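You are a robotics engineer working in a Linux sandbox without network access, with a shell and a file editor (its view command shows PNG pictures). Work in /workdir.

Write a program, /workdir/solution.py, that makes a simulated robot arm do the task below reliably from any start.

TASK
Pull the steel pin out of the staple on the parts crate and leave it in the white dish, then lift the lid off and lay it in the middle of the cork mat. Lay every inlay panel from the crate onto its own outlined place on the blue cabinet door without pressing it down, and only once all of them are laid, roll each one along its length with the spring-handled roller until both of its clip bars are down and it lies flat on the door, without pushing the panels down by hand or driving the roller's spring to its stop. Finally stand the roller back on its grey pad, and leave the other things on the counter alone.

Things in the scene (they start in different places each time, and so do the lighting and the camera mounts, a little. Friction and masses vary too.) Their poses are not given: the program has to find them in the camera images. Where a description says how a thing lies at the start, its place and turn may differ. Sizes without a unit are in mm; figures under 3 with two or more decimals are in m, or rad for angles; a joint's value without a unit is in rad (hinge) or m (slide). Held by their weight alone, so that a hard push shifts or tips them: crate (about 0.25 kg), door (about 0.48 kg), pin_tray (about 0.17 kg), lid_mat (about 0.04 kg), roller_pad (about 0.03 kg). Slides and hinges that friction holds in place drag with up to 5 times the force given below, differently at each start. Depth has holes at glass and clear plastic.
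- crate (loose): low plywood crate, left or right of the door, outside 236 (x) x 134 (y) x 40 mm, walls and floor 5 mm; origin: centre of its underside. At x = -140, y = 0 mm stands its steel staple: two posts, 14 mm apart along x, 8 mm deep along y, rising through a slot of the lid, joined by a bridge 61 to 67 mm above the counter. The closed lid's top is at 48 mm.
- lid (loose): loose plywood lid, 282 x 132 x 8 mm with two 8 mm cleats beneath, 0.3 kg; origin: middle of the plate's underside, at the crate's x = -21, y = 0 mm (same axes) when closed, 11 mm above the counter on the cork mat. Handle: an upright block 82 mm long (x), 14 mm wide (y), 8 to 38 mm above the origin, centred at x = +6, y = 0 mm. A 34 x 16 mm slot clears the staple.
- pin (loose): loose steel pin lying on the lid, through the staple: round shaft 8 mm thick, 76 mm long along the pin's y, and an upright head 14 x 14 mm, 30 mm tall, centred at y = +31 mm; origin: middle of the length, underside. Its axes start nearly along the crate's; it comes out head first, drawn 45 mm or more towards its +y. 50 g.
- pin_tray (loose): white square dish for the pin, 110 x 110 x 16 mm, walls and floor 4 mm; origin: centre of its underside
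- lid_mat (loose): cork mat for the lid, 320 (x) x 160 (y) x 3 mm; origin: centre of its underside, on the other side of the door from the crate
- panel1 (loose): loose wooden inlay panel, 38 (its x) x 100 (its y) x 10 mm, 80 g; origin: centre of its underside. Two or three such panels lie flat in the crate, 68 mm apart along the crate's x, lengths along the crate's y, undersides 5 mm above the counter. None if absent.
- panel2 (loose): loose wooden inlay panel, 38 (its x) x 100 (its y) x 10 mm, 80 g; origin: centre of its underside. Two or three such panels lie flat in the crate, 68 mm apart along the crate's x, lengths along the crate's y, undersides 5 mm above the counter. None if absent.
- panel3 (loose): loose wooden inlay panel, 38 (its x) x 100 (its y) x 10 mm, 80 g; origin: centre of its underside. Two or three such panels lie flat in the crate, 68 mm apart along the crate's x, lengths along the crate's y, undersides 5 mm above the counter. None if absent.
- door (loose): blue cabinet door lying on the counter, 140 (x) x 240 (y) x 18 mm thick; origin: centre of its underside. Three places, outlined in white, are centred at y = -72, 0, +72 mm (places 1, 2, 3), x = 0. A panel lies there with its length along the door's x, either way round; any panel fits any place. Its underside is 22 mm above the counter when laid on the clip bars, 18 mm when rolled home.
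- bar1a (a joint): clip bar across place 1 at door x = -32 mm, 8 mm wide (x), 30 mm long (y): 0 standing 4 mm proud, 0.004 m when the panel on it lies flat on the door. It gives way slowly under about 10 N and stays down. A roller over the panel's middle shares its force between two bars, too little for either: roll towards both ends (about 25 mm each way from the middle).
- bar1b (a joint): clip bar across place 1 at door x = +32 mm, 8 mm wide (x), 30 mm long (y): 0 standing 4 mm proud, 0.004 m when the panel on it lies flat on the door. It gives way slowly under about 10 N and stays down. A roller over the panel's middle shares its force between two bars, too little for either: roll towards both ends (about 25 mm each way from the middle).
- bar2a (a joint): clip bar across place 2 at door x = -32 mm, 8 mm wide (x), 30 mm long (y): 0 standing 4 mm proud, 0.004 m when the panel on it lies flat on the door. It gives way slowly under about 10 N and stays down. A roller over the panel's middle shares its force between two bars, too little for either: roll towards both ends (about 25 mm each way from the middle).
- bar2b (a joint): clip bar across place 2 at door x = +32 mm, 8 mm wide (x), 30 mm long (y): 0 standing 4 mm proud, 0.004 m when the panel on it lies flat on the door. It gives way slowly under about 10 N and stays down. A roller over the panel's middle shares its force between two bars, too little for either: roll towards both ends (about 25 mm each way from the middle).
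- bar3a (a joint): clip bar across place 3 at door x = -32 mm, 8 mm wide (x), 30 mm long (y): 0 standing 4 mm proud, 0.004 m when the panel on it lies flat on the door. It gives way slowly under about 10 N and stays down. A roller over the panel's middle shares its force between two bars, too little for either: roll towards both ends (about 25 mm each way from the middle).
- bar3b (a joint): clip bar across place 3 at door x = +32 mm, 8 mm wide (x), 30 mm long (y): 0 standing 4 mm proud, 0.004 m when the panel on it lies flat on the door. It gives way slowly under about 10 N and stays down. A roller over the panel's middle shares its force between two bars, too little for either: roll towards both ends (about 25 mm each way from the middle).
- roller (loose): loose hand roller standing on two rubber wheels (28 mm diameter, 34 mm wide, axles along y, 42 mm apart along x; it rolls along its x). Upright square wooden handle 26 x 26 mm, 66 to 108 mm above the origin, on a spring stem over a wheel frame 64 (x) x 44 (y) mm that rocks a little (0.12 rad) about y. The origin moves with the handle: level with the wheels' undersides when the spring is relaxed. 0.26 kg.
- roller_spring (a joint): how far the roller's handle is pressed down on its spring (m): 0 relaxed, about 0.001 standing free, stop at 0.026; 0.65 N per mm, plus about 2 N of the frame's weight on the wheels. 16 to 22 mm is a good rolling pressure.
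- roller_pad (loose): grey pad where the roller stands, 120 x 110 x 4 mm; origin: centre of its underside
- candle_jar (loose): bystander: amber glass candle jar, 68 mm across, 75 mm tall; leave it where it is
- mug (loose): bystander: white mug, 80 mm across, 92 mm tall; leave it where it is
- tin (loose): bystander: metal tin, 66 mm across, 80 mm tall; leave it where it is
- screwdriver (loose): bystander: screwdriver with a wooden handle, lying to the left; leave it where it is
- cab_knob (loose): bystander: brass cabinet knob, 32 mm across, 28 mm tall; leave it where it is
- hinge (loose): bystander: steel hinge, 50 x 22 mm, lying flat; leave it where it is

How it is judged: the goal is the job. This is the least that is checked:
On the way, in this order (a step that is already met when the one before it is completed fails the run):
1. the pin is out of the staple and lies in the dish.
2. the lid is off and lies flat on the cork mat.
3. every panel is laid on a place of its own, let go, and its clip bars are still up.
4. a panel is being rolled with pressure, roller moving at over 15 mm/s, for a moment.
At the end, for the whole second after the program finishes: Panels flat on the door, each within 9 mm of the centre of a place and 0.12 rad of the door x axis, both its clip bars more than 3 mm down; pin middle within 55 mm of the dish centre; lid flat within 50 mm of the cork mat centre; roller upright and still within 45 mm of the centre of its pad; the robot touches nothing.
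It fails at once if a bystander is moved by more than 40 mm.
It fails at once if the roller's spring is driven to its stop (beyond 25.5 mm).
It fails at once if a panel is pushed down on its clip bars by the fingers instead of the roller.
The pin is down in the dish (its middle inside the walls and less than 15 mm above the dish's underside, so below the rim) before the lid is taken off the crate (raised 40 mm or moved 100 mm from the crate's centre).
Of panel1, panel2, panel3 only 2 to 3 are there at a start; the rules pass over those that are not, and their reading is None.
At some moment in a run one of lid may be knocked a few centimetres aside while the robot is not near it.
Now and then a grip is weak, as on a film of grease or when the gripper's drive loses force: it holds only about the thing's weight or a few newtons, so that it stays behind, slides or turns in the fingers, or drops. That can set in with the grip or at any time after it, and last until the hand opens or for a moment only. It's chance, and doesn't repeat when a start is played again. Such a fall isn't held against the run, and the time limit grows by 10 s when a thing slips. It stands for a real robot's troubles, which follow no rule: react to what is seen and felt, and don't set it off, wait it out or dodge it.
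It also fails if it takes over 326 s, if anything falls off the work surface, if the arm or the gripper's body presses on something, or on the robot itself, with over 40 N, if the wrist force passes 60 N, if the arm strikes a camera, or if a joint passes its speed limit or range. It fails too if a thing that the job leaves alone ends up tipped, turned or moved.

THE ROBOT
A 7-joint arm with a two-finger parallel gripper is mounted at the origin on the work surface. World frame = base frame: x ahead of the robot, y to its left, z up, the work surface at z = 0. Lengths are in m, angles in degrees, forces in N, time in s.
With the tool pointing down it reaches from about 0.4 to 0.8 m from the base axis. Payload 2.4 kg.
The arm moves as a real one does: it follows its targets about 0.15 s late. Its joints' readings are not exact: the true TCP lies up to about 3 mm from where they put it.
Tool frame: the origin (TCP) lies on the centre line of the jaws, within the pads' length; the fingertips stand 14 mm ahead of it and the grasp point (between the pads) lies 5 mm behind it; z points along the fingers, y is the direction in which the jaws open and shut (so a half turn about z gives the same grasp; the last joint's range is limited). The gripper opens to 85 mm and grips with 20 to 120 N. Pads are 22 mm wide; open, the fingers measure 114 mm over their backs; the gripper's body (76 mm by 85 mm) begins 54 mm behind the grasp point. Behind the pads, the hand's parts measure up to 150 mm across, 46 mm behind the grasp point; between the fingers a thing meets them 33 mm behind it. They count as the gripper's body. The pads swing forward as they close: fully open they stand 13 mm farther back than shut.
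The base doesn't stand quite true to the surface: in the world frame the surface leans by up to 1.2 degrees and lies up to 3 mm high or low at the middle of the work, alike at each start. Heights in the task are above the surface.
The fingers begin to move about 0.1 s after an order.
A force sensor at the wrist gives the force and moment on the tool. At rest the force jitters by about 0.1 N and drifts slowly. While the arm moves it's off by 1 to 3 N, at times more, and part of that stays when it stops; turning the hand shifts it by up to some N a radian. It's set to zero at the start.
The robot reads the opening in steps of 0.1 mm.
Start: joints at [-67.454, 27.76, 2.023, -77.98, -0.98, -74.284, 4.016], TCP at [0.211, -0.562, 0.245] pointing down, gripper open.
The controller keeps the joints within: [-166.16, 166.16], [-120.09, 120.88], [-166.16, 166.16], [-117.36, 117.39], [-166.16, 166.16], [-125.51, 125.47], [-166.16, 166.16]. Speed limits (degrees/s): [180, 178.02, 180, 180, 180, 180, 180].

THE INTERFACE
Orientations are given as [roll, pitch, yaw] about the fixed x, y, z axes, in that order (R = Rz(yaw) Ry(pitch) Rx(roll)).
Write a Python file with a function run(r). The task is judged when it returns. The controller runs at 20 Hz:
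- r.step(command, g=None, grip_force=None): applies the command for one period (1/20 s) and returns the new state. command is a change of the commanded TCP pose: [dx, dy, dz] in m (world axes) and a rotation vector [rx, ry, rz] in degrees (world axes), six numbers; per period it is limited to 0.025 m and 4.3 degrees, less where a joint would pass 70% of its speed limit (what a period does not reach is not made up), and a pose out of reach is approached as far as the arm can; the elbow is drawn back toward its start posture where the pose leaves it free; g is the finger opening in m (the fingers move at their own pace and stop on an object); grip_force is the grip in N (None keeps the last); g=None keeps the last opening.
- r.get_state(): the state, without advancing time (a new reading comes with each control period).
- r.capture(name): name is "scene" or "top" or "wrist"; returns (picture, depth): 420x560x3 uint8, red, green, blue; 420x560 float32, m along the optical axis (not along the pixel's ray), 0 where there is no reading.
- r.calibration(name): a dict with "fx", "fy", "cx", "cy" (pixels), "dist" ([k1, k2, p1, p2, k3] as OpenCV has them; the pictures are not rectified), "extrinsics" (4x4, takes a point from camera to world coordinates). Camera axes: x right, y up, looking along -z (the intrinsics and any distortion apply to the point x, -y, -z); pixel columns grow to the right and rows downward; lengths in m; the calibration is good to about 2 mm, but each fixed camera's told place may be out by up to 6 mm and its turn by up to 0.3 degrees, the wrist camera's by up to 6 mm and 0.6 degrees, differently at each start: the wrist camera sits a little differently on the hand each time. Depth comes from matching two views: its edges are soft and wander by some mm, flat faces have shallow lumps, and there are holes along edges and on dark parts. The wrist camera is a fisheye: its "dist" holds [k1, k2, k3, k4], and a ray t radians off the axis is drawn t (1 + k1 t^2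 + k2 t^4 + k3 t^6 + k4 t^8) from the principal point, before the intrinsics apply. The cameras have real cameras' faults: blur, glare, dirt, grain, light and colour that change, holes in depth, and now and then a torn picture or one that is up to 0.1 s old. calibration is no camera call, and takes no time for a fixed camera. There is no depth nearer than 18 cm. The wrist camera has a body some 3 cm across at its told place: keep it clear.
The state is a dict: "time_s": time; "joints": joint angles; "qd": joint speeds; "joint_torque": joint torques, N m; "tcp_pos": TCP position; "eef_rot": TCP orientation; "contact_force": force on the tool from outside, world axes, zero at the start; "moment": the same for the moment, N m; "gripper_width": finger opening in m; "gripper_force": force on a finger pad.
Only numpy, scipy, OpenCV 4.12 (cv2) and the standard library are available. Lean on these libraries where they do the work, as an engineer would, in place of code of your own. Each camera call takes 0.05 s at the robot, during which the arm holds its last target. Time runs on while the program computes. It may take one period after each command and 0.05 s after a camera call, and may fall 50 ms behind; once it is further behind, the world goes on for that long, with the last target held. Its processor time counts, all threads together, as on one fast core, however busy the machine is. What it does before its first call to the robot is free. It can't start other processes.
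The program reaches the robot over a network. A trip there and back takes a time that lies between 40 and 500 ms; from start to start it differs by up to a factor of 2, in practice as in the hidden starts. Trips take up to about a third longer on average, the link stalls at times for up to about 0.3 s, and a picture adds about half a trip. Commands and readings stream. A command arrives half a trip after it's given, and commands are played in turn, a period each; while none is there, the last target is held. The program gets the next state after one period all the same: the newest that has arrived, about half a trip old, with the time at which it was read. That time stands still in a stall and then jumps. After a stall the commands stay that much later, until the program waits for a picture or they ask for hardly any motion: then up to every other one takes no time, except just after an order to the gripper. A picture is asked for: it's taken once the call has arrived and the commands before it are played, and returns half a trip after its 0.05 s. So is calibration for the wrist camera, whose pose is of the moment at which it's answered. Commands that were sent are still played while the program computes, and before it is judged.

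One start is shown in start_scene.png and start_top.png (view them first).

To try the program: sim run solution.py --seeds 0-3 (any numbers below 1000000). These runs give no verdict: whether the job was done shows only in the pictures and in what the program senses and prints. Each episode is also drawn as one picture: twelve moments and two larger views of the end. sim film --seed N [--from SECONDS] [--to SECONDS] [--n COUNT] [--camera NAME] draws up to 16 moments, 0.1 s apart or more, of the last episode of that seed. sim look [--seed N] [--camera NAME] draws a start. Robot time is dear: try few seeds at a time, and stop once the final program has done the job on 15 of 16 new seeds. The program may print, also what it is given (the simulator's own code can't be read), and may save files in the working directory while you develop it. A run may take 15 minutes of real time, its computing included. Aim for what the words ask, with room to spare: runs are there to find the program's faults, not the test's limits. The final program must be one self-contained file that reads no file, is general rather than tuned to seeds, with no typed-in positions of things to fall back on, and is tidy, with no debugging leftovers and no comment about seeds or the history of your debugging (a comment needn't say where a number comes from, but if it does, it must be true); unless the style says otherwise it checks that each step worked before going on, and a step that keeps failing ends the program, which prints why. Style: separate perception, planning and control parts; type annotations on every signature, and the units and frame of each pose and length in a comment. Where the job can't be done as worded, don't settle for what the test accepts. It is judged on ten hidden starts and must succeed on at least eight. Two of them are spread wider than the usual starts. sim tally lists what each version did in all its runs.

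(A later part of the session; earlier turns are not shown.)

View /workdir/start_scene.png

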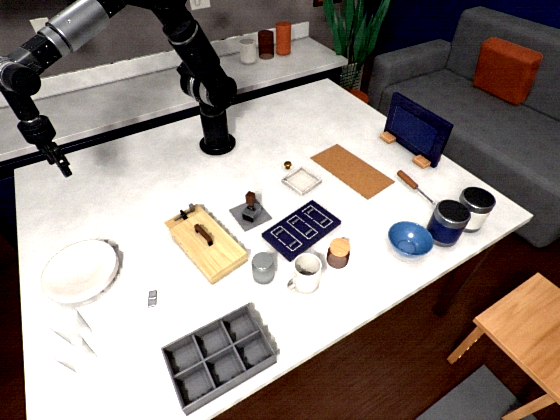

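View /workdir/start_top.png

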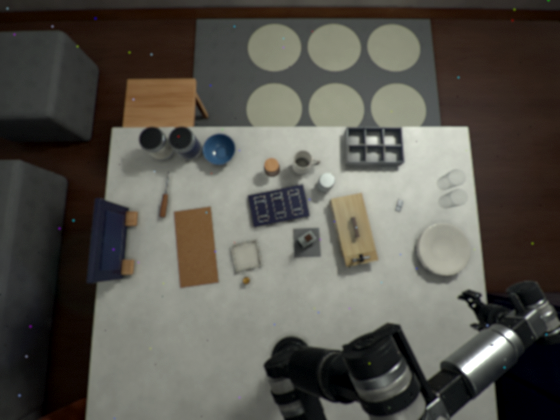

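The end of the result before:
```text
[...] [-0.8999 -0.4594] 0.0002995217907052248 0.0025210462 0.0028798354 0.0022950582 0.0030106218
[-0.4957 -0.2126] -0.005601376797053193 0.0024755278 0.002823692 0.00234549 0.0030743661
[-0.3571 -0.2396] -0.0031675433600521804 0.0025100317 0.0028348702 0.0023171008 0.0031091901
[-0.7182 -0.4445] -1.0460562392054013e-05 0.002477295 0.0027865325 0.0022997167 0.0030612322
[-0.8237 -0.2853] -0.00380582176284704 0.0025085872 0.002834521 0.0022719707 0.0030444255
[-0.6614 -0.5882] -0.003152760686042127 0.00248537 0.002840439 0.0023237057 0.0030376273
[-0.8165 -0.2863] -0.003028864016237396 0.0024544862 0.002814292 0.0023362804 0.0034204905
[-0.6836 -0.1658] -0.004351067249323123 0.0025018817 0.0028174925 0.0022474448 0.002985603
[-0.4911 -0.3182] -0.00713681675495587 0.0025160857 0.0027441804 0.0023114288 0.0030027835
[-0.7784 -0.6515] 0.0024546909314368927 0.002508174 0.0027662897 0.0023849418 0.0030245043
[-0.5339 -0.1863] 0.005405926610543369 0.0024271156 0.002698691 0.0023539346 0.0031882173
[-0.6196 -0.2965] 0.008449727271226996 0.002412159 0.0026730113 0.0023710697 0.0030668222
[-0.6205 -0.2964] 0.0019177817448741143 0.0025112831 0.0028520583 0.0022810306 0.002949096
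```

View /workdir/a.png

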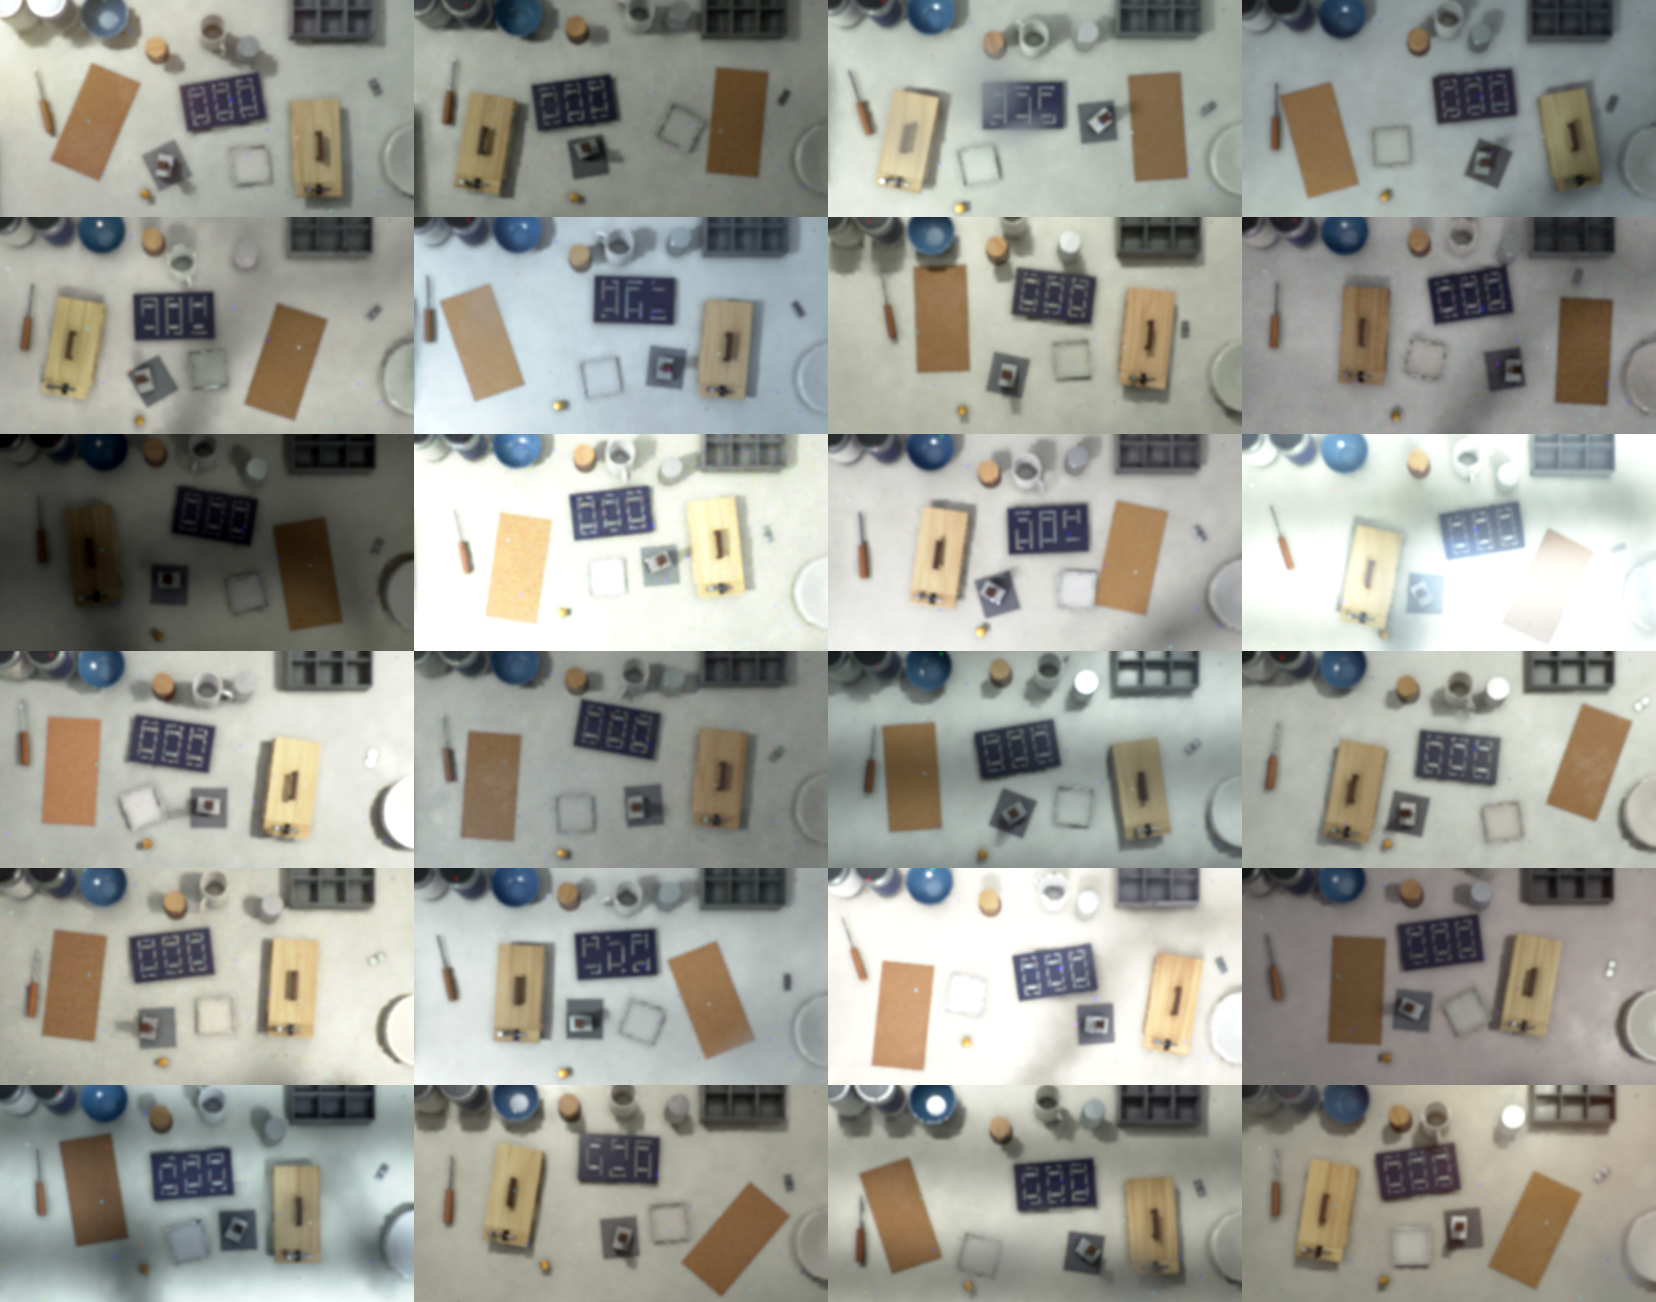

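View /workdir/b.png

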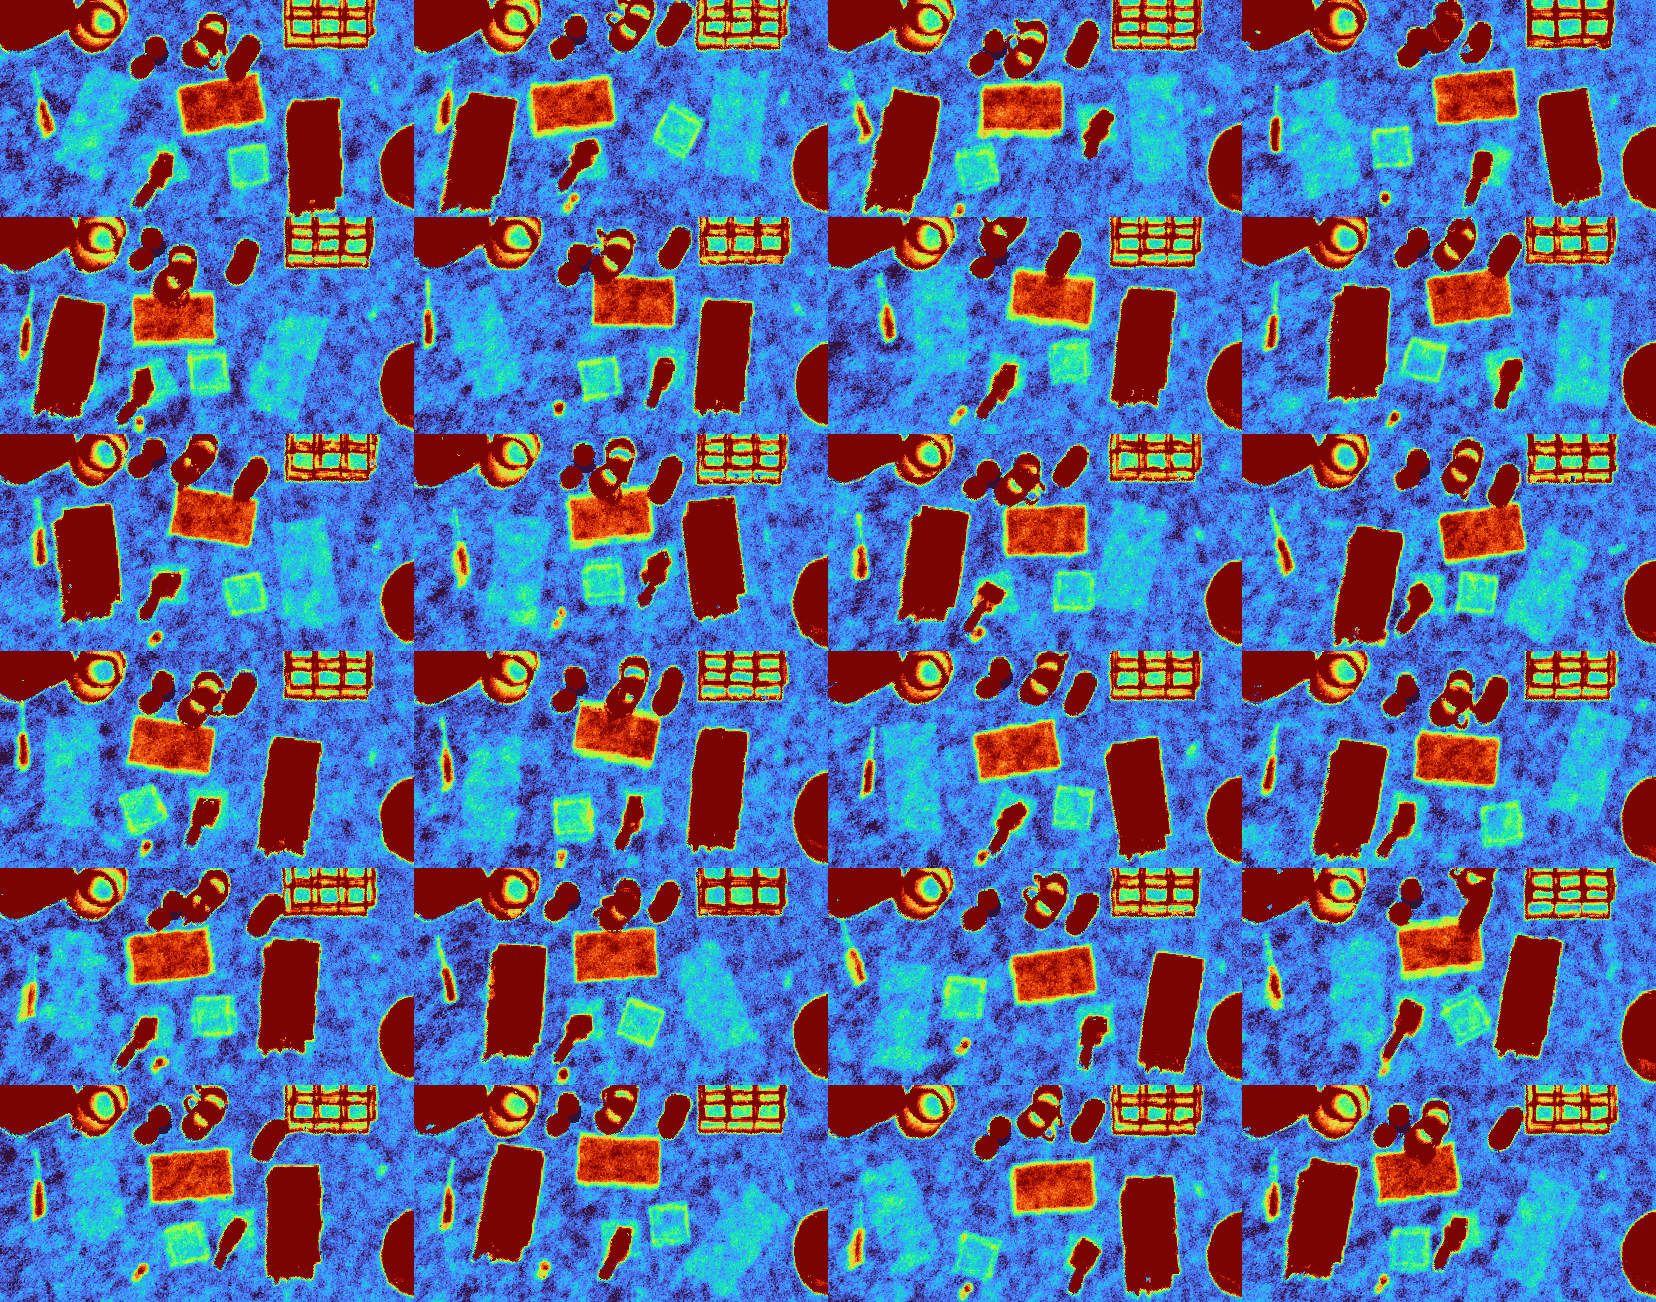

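```bash
cd /workdir; mkdir -p src; cat > src/a_head.py <<'E'
"""Unpin and open the crate, lay its inlay panels on the cabinet door and roll them home.

Units: metres, radians, newtons and seconds throughout; degrees only at the robot's interface.
A Pose is a 4x4 matrix that takes points from a thing's own frame to the world (base) frame,
unless its comment names other frames. Things have the frames given in the task, z up.
The hand frame has its origin between the tips of the shut fingers, z up the fingers, y along the
jaws' travel and x towards the wrist camera.

Parts: geometry, models of the things, perception (depth pictures to poses), control (poses to
commands), planning (grasps and clearances) and the job that strings them together.
"""
from __future__ import annotations

from dataclasses import dataclass
from typing import Any, Callable, Sequence

import cv2
import numpy as np
from scipy.optimize import least_squares
from scipy.spatial.transform import Rotation

Array = np.ndarray
Pose = np.ndarray

cv2.setNumThreads(1)


class StepFailed(Exception):
    """A step of the job cannot be completed; the message says why."""


# ======================================================================================
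# Geometry
# ======================================================================================

def pose(x: float = 0.0, y: float = 0.0, z: float = 0.0, yaw: float = 0.0) -> Pose:
    """A shift (m) with a turn about z (rad), in whatever frame it is multiplied onto."""
    c, s = np.cos(yaw), np.sin(yaw)
    return np.array([[c, -s, 0, x], [s, c, 0, y], [0, 0, 1, z], [0, 0, 0, 1.0]])


def rigid(rotation: Rotation, position: Array) -> Pose:
    """The pose with this rotation and position (m)."""
    result = np.eye(4)
    result[:3, :3], result[:3, 3] = rotation.as_matrix(), position
    return result


def relative(frame: Pose, thing: Pose) -> Pose:
    """The pose of `thing` in `frame`."""
    return np.linalg.solve(frame, thing)


def into(frame: Pose, points: Array) -> Array:
    """World points (m) in the coordinates of `frame` (m)."""
    return (points - frame[:3, 3].astype(points.dtype)) @ frame[:3, :3].astype(points.dtype)


def out_of(frame: Pose, points: Array) -> Array:
    """Points of `frame` (m) in world coordinates (m)."""
    return points @ frame[:3, :3].T.astype(points.dtype) + frame[:3, 3].astype(points.dtype)


def yaw_of(frame: Pose) -> float:
    """Heading of the frame's x axis (rad)."""
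    return float(np.arctan2(frame[1, 0], frame[0, 0]))


def wrap(angle: float, period: float = 2 * np.pi) -> float:
    """The angle (rad) brought within half a period of zero."""
    return (angle + period / 2) % period - period / 2


def apart(a: Pose, b: Pose) -> float:
    """Horizontal distance between two origins (m)."""
    return float(np.linalg.norm(a[:2, 3] - b[:2, 3]))


def lean(a: Pose, b: Pose) -> float:
    """Angle between the z axes of two frames (rad)."""
    return float(np.arccos(np.clip(a[:3, 2] @ b[:3, 2], -1, 1)))


def plane_frame(origin: Array, normal: Array, yaw: float = 0.0) -> Pose:
    """The frame at `origin` (m, world) with z along the upward `normal` and x heading `yaw` (rad)."""
    z = normal * np.sign(normal[2]) / np.linalg.norm(normal)
    x = np.cross([-np.sin(yaw), np.cos(yaw), 0.0], z)
    x /= np.linalg.norm(x)
    return rigid(Rotation.from_matrix(np.column_stack([x, np.cross(z, x), z])), origin)


def onto(plane: Pose, thing: Pose, height: float = 0.0) -> Pose:
    """`thing` with its place and heading kept, set level `height` (m) above the plane's z = 0."""
    local = relative(plane, thing)
    return plane @ pose(local[0, 3], local[1, 3], height, yaw_of(local))


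def refit_plane(frame: Pose, points: Array, bands: Sequence[float]) -> Pose:
    """`frame` raised and tilted onto the points (m, world) that lie within ever narrower bands (m)."""
    local = into(frame, points).astype(float)
    design = np.column_stack([local[:, :2], np.ones(len(local))])
    plane = np.zeros(3)
    for band in bands:
        near = np.abs(local[:, 2] - design @ plane) < band
        if near.sum() < 30:
            break
        plane = np.linalg.lstsq(design[near], local[near, 2], rcond=None)[0]
    return frame @ plane_frame(np.array([0, 0, plane[2]]), np.array([-plane[0], -plane[1], 1]))


E
cat > src/b_models.py <<'E'
# ======================================================================================
# Models of the things
# ======================================================================================

@dataclass(frozen=True)
class Face:
    """A level rectangle on top of a thing, with lower ground around it (m, the thing's frame)."""
    size: tuple[float, float]               # along x and y
    top: float                              # its z
    centre: tuple[float, float] = (0.0, 0.0)
    soft: float = 0.003                     # readings this far below `top` speak neither way
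    hide: float = 0.005                     # readings farther above `top` are of something else
    rim: float = 0.008                      # width of the lower ground that is looked at

    def distance(self, x: Array, y: Array) -> Array:
        """How far the points (m, the thing's frame) lie outside the outline (m, negative inside)."""
        return np.maximum(np.abs(x - self.centre[0]) - self.size[0] / 2,
                          np.abs(y - self.centre[1]) - self.size[1] / 2)

    def radius(self) -> float:
        """Radius about the thing's origin that holds the face and its rim (m)."""
        return float(np.hypot(*(np.abs(self.centre) + np.array(self.size) / 2 + self.rim)))


Shape = tuple[Face, ...]

# Sizes, m.
DOOR_TOP = 0.018
BAR_PROUD = 0.004
PLACE_YS = (-0.072, 0.0, 0.072)             # door frame
PANEL_WIDTH, PANEL_LENGTH, PANEL_THICK = 0.038, 0.100, 0.010
LID_CLOSED = 0.040                          # lid origin above the counter, on the crate
LID_ON_MAT = 0.011                          # lid origin above the counter, on the mat
LID_THICK = 0.008                           # also the depth of its cleats
CRATE_X, STAPLE_X = 0.021, -0.119           # closed lid's frame
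STAPLE_TOP = 0.067                          # above the counter
PIN_HEAD_Y = 0.031                          # pin frame
DISH_FLOOR = 0.004
PAD_TOP = 0.004
SPRING_FREE = 0.001                         # the spring's travel under the handle's own weight
ROLLER_TOP = 0.108                          # roller frame

# As the wrist camera shows them.
DOOR: Shape = (Face((0.140, 0.240), DOOR_TOP, hide=0.007),)
LID: Shape = (Face((0.282, 0.132), LID_THICK), Face((0.082, 0.014), 0.038, (0.006, 0.0), soft=0.006))
STAPLE: Shape = (Face((0.026, 0.008), STAPLE_TOP - LID_CLOSED, (STAPLE_X, 0.0), soft=0.006),)
PIN: Shape = (Face((0.014, 0.014), 0.030, (0.0, PIN_HEAD_Y), soft=0.006),
              Face((0.008, 0.076), 0.007, rim=0.005))
PANEL: Shape = (Face((PANEL_WIDTH, PANEL_LENGTH), PANEL_THICK),)
DISH: Shape = (Face((0.110, 0.110), DISH_FLOOR, soft=0.002, hide=0.016),)
MAT: Shape = (Face((0.320, 0.160), 0.003, soft=0.0015, hide=0.003),)
PAD: Shape = (Face((0.120, 0.110), PAD_TOP, soft=0.002, hide=0.003),)
ROLLER: Shape = (Face((0.026, 0.026), ROLLER_TOP, soft=0.005), Face((0.064, 0.044), 0.036, soft=0.004))

# As the fixed cameras show them, blurred and lumpy; origins on the counter.
FAR_DOOR: Shape = (Face((0.140, 0.240), DOOR_TOP, soft=0.008, hide=0.010, rim=0.020),)
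FAR_LID: Shape = (Face((0.282, 0.132), LID_CLOSED + LID_THICK, soft=0.012, hide=0.012, rim=0.020),)
FAR_ROLLER: Shape = (Face((0.026, 0.026), 0.102, soft=0.010, hide=0.025, rim=0.030),)
FAR_DISH: Shape = (Face((0.110, 0.110), 0.007, soft=0.0035, hide=0.008, rim=0.020),)
FAR_MAT: Shape = (Face((0.320, 0.160), 0.0045, soft=0.003, hide=0.004, rim=0.030),)


E
cat > src/c_perc.py <<'E'
# ======================================================================================
# Perception
# ======================================================================================

PICTURE_SIZE = (560, 420)                   # columns, rows
REACH = (0.30, 0.85)                        # m from the base axis: where things are looked for


class Lens:
    """Maps between a camera's pixels and its frame (x right, y up, looking along -z)."""

    def __init__(self, calibration: dict[str, Any], fisheye: bool) -> None:
        self.focal = np.array([calibration["fx"], calibration["fy"]])
        self.centre = np.array([calibration["cx"], calibration["cy"]])
        self.dist = np.asarray(calibration["dist"], float)
        self.fisheye = fisheye
        matrix = np.array([[self.focal[0], 0, self.centre[0]], [0, self.focal[1], self.centre[1]], [0, 0, 1]])
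        pixels = np.stack(np.meshgrid(*map(np.arange, PICTURE_SIZE)), -1).astype(float)
        undistort = cv2.fisheye.undistortPoints if fisheye else cv2.undistortPoints
        flat = undistort(pixels.reshape(-1, 1, 2), matrix, self.dist).reshape(pixels.shape)
        # Camera-frame point seen by each pixel at a depth of 1 m.
        self.rays = np.dstack([flat[..., 0], -flat[..., 1], -np.ones(flat.shape[:2])]).astype(np.float32)

    def pixels(self, points: Array) -> Array:
        """Column and row at which camera-frame points (m) are drawn."""
        x, y = points[..., 0] / -points[..., 2], points[..., 1] / points[..., 2]
        square = x * x + y * y + 1e-12
        if self.fisheye:
            angle = np.arctan(np.sqrt(square))
            scale = angle * np.polyval([*self.dist[::-1], 1.0], angle * angle) / np.sqrt(square)
            x, y = x * scale, y * scale
        else:
            k1, k2, p1, p2, k3 = self.dist
            scale = np.polyval([k3, k2, k1, 1.0], square)
            x, y = (x * scale + 2 * p1 * x * y + p2 * (square + 2 * x * x),
                    y * scale + 2 * p2 * x * y + p1 * (square + 2 * y * y))
        return (np.stack([x, y], -1) * self.focal + self.centre).astype(np.float32)


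def blur_known(image: Array, sigma: float) -> Array:
    """Gaussian blur (sigma in pixels) that passes over NaNs and fills only the smallest holes."""
    known = np.isfinite(image)
    weight = cv2.GaussianBlur(known.astype(np.float32), (0, 0), sigma)
    total = cv2.GaussianBlur(np.where(known, image, np.float32(0)), (0, 0), sigma)
    return np.where(weight > 0.5, total / np.maximum(weight, 0.5), np.float32(np.nan))


class View:
    """A depth picture as points in the world."""

    def __init__(self, lens: Lens, depths: Sequence[Array], camera: Pose, blur: float) -> None:
        """`depths` (m, 0 for no reading) were all taken from `camera`; `blur` is in pixels."""
        count = np.sum([depth > 0 for depth in depths], axis=0, dtype=np.float32)
        depth = np.sum(depths, axis=0, dtype=np.float32) / np.where(count > 0, count, np.float32(np.nan))
        self.lens, self.camera = lens, camera
        self.points = out_of(camera, lens.rays * blur_known(depth, blur)[..., None])  # m, world; NaN in holes

    def sample(self, stride: int) -> Array:
        """Every stride-th valid point along rows and columns (m, world)."""
        points = self.points[::stride, ::stride].reshape(-1, 3)
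        return points[np.isfinite(points[:, 0])]

    def shifted(self, correction: Pose) -> View:
        """This view, moved in place by a world-frame correction of the camera's pose."""
        self.camera, self.points = correction @ self.camera, out_of(correction, self.points)
        return self

    def counter(self, guess: Pose, noise: float) -> Pose:
        """The counter's plane: the lowest broad one near `guess`, for depth that scatters by `noise` (m)."""
        points = self.sample(5)
        points = points[(np.abs(into(guess, points)[:, 2]) < 0.025) & (np.hypot(*points[:, :2].T) < REACH[1])]
        if len(points) < 200:
            return guess
        rng = np.random.default_rng(0)
        corners = points[rng.integers(len(points), size=(3, 300))]
        normals = np.cross(corners[1] - corners[0], corners[2] - corners[0])
        normals *= (np.sign(normals[:, 2]) / (np.linalg.norm(normals, axis=1) + 1e-12))[:, None]
        heights = points[::4] @ normals.T - np.sum(corners[0] * normals, axis=1)
        votes = np.sum(np.abs(heights) < 1.5 * noise, axis=0) - 3 * np.sum(heights < -3 * noise, axis=0)
        best = np.argmax(np.where(normals @ guess[:3, 2] > np.cos(0.04), votes, -len(points)))
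        plane = onto(plane_frame(corners[0, best], normals[best]), guess)
        return refit_plane(plane, points, [2.5 * noise] * 3)

    def evidence(self, frame: Pose, face: Face, cells: Array) -> Array:
        """For each cell (x, y in m, in `frame`): 1 if there is a surface at the face's height,
        -1 if the camera sees past that height, 0 if the cell is hidden or has no reading."""
        spots = np.dstack([cells, np.full(cells.shape[:2], face.top)]).astype(np.float32)
        pixels = self.lens.pixels(out_of(relative(self.camera, frame), spots))
        seen = cv2.remap(self.points, pixels, None, cv2.INTER_NEAREST, borderValue=(np.nan,) * 3)
        rise = into(frame, seen)[..., 2] - face.top
        return np.where(rise < face.hide, np.clip(1 + rise / face.soft, -1, 1), 0).astype(np.float32)


@dataclass(frozen=True)
class Match:
    """Where a shape fits, and how well: 1 is perfect, 0 is no better than bare ground."""
    pose: Pose
    score: float


def grid(radius: float, cell: float) -> Array:
    """A square of cell centres (x, y in m) out to `radius` (m); rows run along y."""
    steps = np.arange(-round(radius / cell), round(radius / cell) + 1) * cell
    return np.stack(np.meshgrid(steps, steps), -1).astype(np.float32)


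def unturn(cells: Array, x: float, y: float, yaw: float) -> tuple[Array, Array]:
    """Coordinates of the cells (m) in a frame at x, y (m), turned by yaw (rad)."""
    dx, dy = cells[..., 0] - x, cells[..., 1] - y
    return np.cos(yaw) * dx + np.sin(yaw) * dy, np.cos(yaw) * dy - np.sin(yaw) * dx


def template(face: Face, distance: Array) -> Array:
    """Weights that turn evidence into a score, given each cell's distance outside the face (m)."""
    inside, around = distance < 0, (distance >= 0) & (distance < face.rim)
    return (inside / (2 * inside.sum()) - around / (2 * around.sum())).astype(np.float32)


def turns(span: float, step: float) -> Array:
    """Angles (rad) that cover `span` (rad) about zero, about `step` (rad) apart."""
    count = max(1, round(span / step))
    return (np.arange(count) - (count - 1) / 2) * span / count


def search(views: Sequence[View], shape: Shape, frame: Pose, within: float, yaws: Array, cell: float,
           allowed: Callable[[Array], Array] | None = None) -> Match:
    """Best fit of a shape standing on `frame`, up to `within` (m) from its origin, turned by one of
    `yaws` (rad), on a grid of `cell` (m). `allowed` says which world points (m) may be its origin."""
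    radius = max(face.radius() for face in shape)
    window = grid(radius, cell)
    cells = grid((round(radius / cell) + round(within / cell)) * cell, cell)
    origins = grid(within, cell)
    seen = [np.mean([view.evidence(frame, face, cells) for view in views], axis=0) for face in shape]
    barred = np.zeros(origins.shape[:2], bool)
    if allowed is not None:
        barred = ~allowed(out_of(frame, np.dstack([origins, np.zeros(origins.shape[:2])])))
    best = Match(frame, -1.0)
    for yaw in yaws:
        local = unturn(window, 0, 0, yaw)
        scores = np.mean([cv2.matchTemplate(evidence, template(face, face.distance(*local)), cv2.TM_CCORR)
                          for face, evidence in zip(shape, seen)], axis=0)
        scores[barred] = -1.0
        peak = np.unravel_index(np.argmax(scores), scores.shape)
        if scores[peak] > best.score:
            best = Match(frame @ pose(*origins[peak], 0.0, yaw), float(scores[peak]))
    return best


def align(view: View, shape: Shape, guess: Pose) -> Match:
    """Slide and turn a shape that is within a few mm of `guess` until its outlines fit."""
    cell = 0.001
    cells = grid(max(face.radius() for face in shape) + 0.003, cell)
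    seen = [view.evidence(guess, face, cells) for face in shape]
    near = [(np.abs(face.distance(*unturn(cells, 0, 0, 0))) < face.rim) & (evidence != 0)
            for face, evidence in zip(shape, seen)]
    edges = [(face, cells[mask].astype(float), evidence[mask]) for face, evidence, mask in zip(shape, seen, near)]

    def misfit(shift: Array) -> Array:
        parts = [evidence + np.tanh(face.distance(*unturn(spots, *shift)) / (1.5 * cell))
                 for face, spots, evidence in edges]
        return np.concatenate([*parts, shift / [0.005, 0.005, 0.1]])

    shift = least_squares(misfit, np.zeros(3), x_scale=[0.001, 0.001, 0.02], ftol=1e-4, max_nfev=20).x
    local = unturn(cells, *shift)
    score = np.mean([np.sum(evidence * template(face, face.distance(*local))) for face, evidence in zip(shape, seen)])
    return Match(guess @ pose(shift[0], shift[1], 0.0, shift[2]), float(score))


def face_points(view: View, face: Face, thing: Pose, inset: float) -> Array:
    """The points (m, world) seen on a face of the thing, at least `inset` (m) inside its outline."""
    points = view.sample(2)
    local = into(thing, points)
    return points[(face.distance(local[:, 0], local[:, 1]) < -inset) & (np.abs(local[:, 2] - face.top) < 0.007)]


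def seat(view: View, face: Face, thing: Pose) -> Pose:
    """The thing's pose with its height and tilt taken from one of its broad faces."""
    points = face_points(view, face, thing, 0.005)
    return refit_plane(thing @ pose(z=face.top), points, [0.004, 0.002, 0.0015]) @ pose(z=-face.top)


def locate(view: View, shape: Shape, guess: Pose, within: float, span: float) -> Match:
    """Exact fit of a shape on the plane of `guess`, up to `within` (m) away and anywhere in a `span` of turn (rad)."""
    cell = 0.002 if min(min(face.size) for face in shape) < 0.03 and shape is not LID else 0.004
    step = 1.5 * cell / max(face.radius() for face in shape)
    return align(view, shape, search([view], shape, guess, within, turns(span, step), cell).pose)


def flat_patches(view: View, size: tuple[float, float]) -> list[Pose]:
    """Frames on the flat, upward-facing patches that could be part of a face of `size` (m)."""
    points = view.points
    normals = np.cross(cv2.Sobel(points, cv2.CV_32F, 0, 1, ksize=5), cv2.Sobel(points, cv2.CV_32F, 1, 0, ksize=5))
    normals = blur_known(normals / (np.linalg.norm(normals, axis=2, keepdims=True) + 1e-12), 1.0)
    bend = np.linalg.norm(normals - blur_known(normals, 3.0), axis=2)
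    flat = ((bend < 0.17) & (normals[..., 2] > 0.7) & np.isfinite(points[..., 0])).astype(np.uint8)
    flat = cv2.morphologyEx(flat, cv2.MORPH_OPEN, np.ones((3, 3), np.uint8))
    count, labels, stats, _ = cv2.connectedComponentsWithStats(flat, connectivity=4)
    frames = []
    for label in 1 + np.flatnonzero(stats[1:count, cv2.CC_STAT_AREA] > 300):
        patch = points[labels == label][::3].astype(float)
        frame = plane_frame(patch.mean(axis=0), np.linalg.eigh(np.cov(patch.T))[1][:, 0])
        centre, sides, angle = cv2.minAreaRect(into(frame, patch)[:, :2].astype(np.float32))
        if all(0.35 * whole < part < whole + 0.012 for part, whole in zip(sorted(sides), sorted(size))):
            crosswise = (sides[0] > sides[1]) != (size[0] > size[1])
            frames.append(frame @ pose(*centre, 0.0, np.radians(angle + 90 * crosswise)))
    return frames


def find_plates(view: View, shape: Shape, least: float) -> list[Match]:
    """Every thing of this shape that scores `least` or more, at any height and tilt, best first.
    The shape's first face must be its broad top. The heading is found up to a half turn."""
    face = shape[0]
    matches = []
    for patch in flat_patches(view, face.size):
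        rough = search([view], shape, patch @ pose(z=-face.top), 0.3 * max(face.size), turns(0.6, 0.05), 0.004)
        if rough.score > least - 0.15:
            matches.append(align(view, shape, seat(view, face, align(view, shape, rough.pose).pose)))
    distinct: list[Match] = []
    for match in sorted(matches, key=lambda m: -m.score):
        if match.score >= least and all(apart(match.pose, other.pose) > 0.015 for other in distinct):
            distinct.append(match)
    return distinct


@dataclass
class Layout:
    """The latest known poses of the things; all but the lid and roller have their origin on the counter."""
    counter: Pose
    crate: Pose
    lid: Pose
    door: Pose
    dish: Pose
    mat: Pose
    roller: Pose
    pad: Pose
    clutter: Array                          # x, y (m, world) and height above the counter (m) of all else


def outside(points: Array, thing: Pose, size: tuple[float, float], margin: float) -> Array:
    """Which world points (m) lie more than `margin` (m) outside a thing's footprint of `size` (m)."""
    local = into(thing, points)
    return Face(size, 0.0).distance(local[..., 0], local[..., 1]) > margin


def survey(views: Sequence[View]) -> Layout:
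    """Find everything to within a centimetre or so in the fixed cameras' views."""
    middle = pose(np.mean(REACH))
    planes = [view.counter(middle, 0.002) for view in views]
    counter = plane_frame(np.mean([p[:3, 3] for p in planes], axis=0), np.mean([p[:3, 2] for p in planes], axis=0))
    for view, plane in zip(views, planes):
        view.shifted(counter @ np.linalg.inv(plane))
    taken: list[tuple[Pose, tuple[float, float]]] = []

    def find(name: str, shape: Shape, span: float, least: float) -> Pose:
        def allowed(points: Array) -> Array:
            distance = np.hypot(points[..., 0], points[..., 1])
            free = [outside(points, thing, size, 0.4 * min(shape[0].size)) for thing, size in taken]
            return np.all([distance > REACH[0], distance < REACH[1], points[..., 0] > 0.2, *free], axis=0)

        rough = search(views, shape, counter, 0.6, turns(span, 0.17), 0.008, allowed)
        match = search(views, shape, rough.pose, 0.016, turns(0.3, 0.03), 0.004)
        if match.score < least:
            raise StepFailed(f"the fixed cameras do not show the {name} (score {match.score:.2f})")
        SCORES.append(round(match.score, 2))
        taken.append((match.pose, PAD[0].size if shape is FAR_ROLLER else shape[0].size))
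        return match.pose

    lid = find("crate", FAR_LID, np.pi, 0.45)
    door = find("door", FAR_DOOR, np.pi, 0.4)
    roller = find("roller", FAR_ROLLER, 0.0, 0.3)
    dish = find("dish", FAR_DISH, np.pi / 2, 0.25)
    mat = find("mat", FAR_MAT, np.pi, 0.12)
    points = views[0].sample(1)
    heights = into(counter, points)[:, 2]
    rest = np.all([heights > 0.012, heights < 0.15, *[outside(points, *each, 0.02) for each in taken]], axis=0)
    return Layout(counter, lid @ pose(CRATE_X), lid @ pose(z=LID_CLOSED), door, dish, mat,
                  roller @ pose(z=PAD_TOP - SPRING_FREE), roller, np.column_stack([points[rest, :2], heights[rest]]))


E
cat > t1.py <<'E'
import glob,os,pickle,time
exec(''.join(open('src/'+f).read() for f in('a_head.py','b_models.py','c_perc.py')))
fs=sorted(glob.glob('data/fix_*'),key=os.path.getmtime);tiles=[];L=None
for f in fs:
    out=pickle.load(open(f,'rb'));SCORES=[]
    L=L or [Lens(out[i]['c'],False) for i in(0,2)]
    t=time.process_time()
    vs=[View(l,[out[i]['d'],out[i+1]['d']],out[i]['c']['extrinsics'],0.8) for l,i in zip(L,(0,2))]
    lay=survey(vs);print(SCORES,round(time.process_time()-t,2),lay.roller[:2,3].round(3),lay.dish[:2,3].round(3))
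    im=cv2.resize(out[0]['im'][...,::-1],None,fx=2,fy=2)
    for T,sh in((lay.lid@pose(z=-.04),FAR_LID),(lay.door,FAR_DOOR),(lay.roller,FAR_ROLLER),(lay.dish,FAR_DISH),(lay.mat,FAR_MAT)):
        a,b=np.array(sh[0].size)/2;z=sh[0].top
        uv=L[0].pixels(into(vs[0].camera,out_of(T,np.array([[a,b,z],[a,-b,z],[-a,-b,z],[-a,b,z]]))))
        cv2.polylines(im,[(uv*2).astype('int32')],True,(0,0,255),1)
    tiles.append(im[330:600,290:840])
cv2.imwrite('a.png',np.vstack([np.hstack(tiles[i:i+4]) for i in range(0,24,4)]))
E
OMP_NUM_THREADS=1 python3 t1.py
```

View /workdir/a.png

```text
[0.83, 0.81, 0.74, 0.36, 0.44] 0.36 [0.407 0.124] [ 0.41  -0.123]
[0.8, 0.81, 0.6, 0.35, 0.37] 0.28 [0.451 0.104] [ 0.519 -0.176]
[0.78, 0.8, 0.71, 0.39, 0.36] 0.37 [ 0.531 -0.192] [0.402 0.171]
[0.73, 0.75, 0.57, 0.32, 0.3] 0.35 [ 0.411 -0.104] [ 0.803 -0.28 ]
[0.76, 0.75, 0.69, 0.34, 0.42] 0.33 [0.407 0.18 ] [ 0.442 -0.003]
[0.8, 0.79, 0.69, 0.39, 0.34] 0.3 [ 0.447 -0.128] [0.424 0.06 ]
[0.85, 0.79, 0.7, 0.45, 0.32] 0.35 [0.423 0.08 ] [ 0.476 -0.107]
[0.79, 0.77, 0.62, 0.36, 0.41] 0.33 [ 0.447 -0.188] [ 0.838 -0.035]
[0.77, 0.76, 0.65, 0.43, 0.41] 0.45 [0.467 0.112] [ 0.424 -0.116]
[0.84, 0.74, 0.64, 0.38, 0.35] 0.35 [ 0.511 -0.108] [0.466 0.051]
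[0.8, 0.77, 0.54, 0.3, 0.33] 0.34 [0.423 0.128] [0.779 0.024]
[0.8, 0.8, 0.59, 0.52, 0.42] 0.34 [0.423 0.076] [ 0.428 -0.085]
[0.83, 0.79, 0.73, 0.41, 0.41] 0.4 [ 0.435 -0.004] [0.432 0.188]
[0.82, 0.74, 0.62, 0.46, 0.4] 0.34 [ 0.427 -0.044] [0.412 0.141]
[0.82, 0.8, 0.57, 0.43, 0.33] 0.41 [0.419 0.06 ] [ 0.436 -0.115]
[0.8, 0.82, 0.62, 0.3, 0.41] 0.4 [0.411 0.12 ] [ 0.387 -0.192]
[0.79, 0.77, 0.59, 0.4, 0.37] 0.38 [0.423 0.176] [ 0.459 -0.023]
[0.76, 0.76, 0.66, 0.37, 0.4] 0.36 [0.443 0.116] [ 0.44 -0.06]
[0.85, 0.83, 0.71, 0.34, 0.41] 0.35 [ 0.427 -0.176] [0.52  0.212]
[0.83, 0.73, 0.62, 0.35, 0.36] 0.4 [0.471 0.108] [ 0.464 -0.051]
[0.82, 0.81, 0.64, 0.41, 0.3] 0.38 [ 0.467 -0.084] [0.428 0.059]
[0.79, 0.81, 0.57, 0.37, 0.37] 0.31 [ 0.439 -0.008] [ 0.488 -0.148]
[0.84, 0.82, 0.73, 0.29, 0.4] 0.35 [ 0.403 -0.152] [ 0.819 -0.036]
[0.81, 0.8, 0.71, 0.27, 0.37] 0.33 [ 0.467 -0.028] [0.807 0.036]
```

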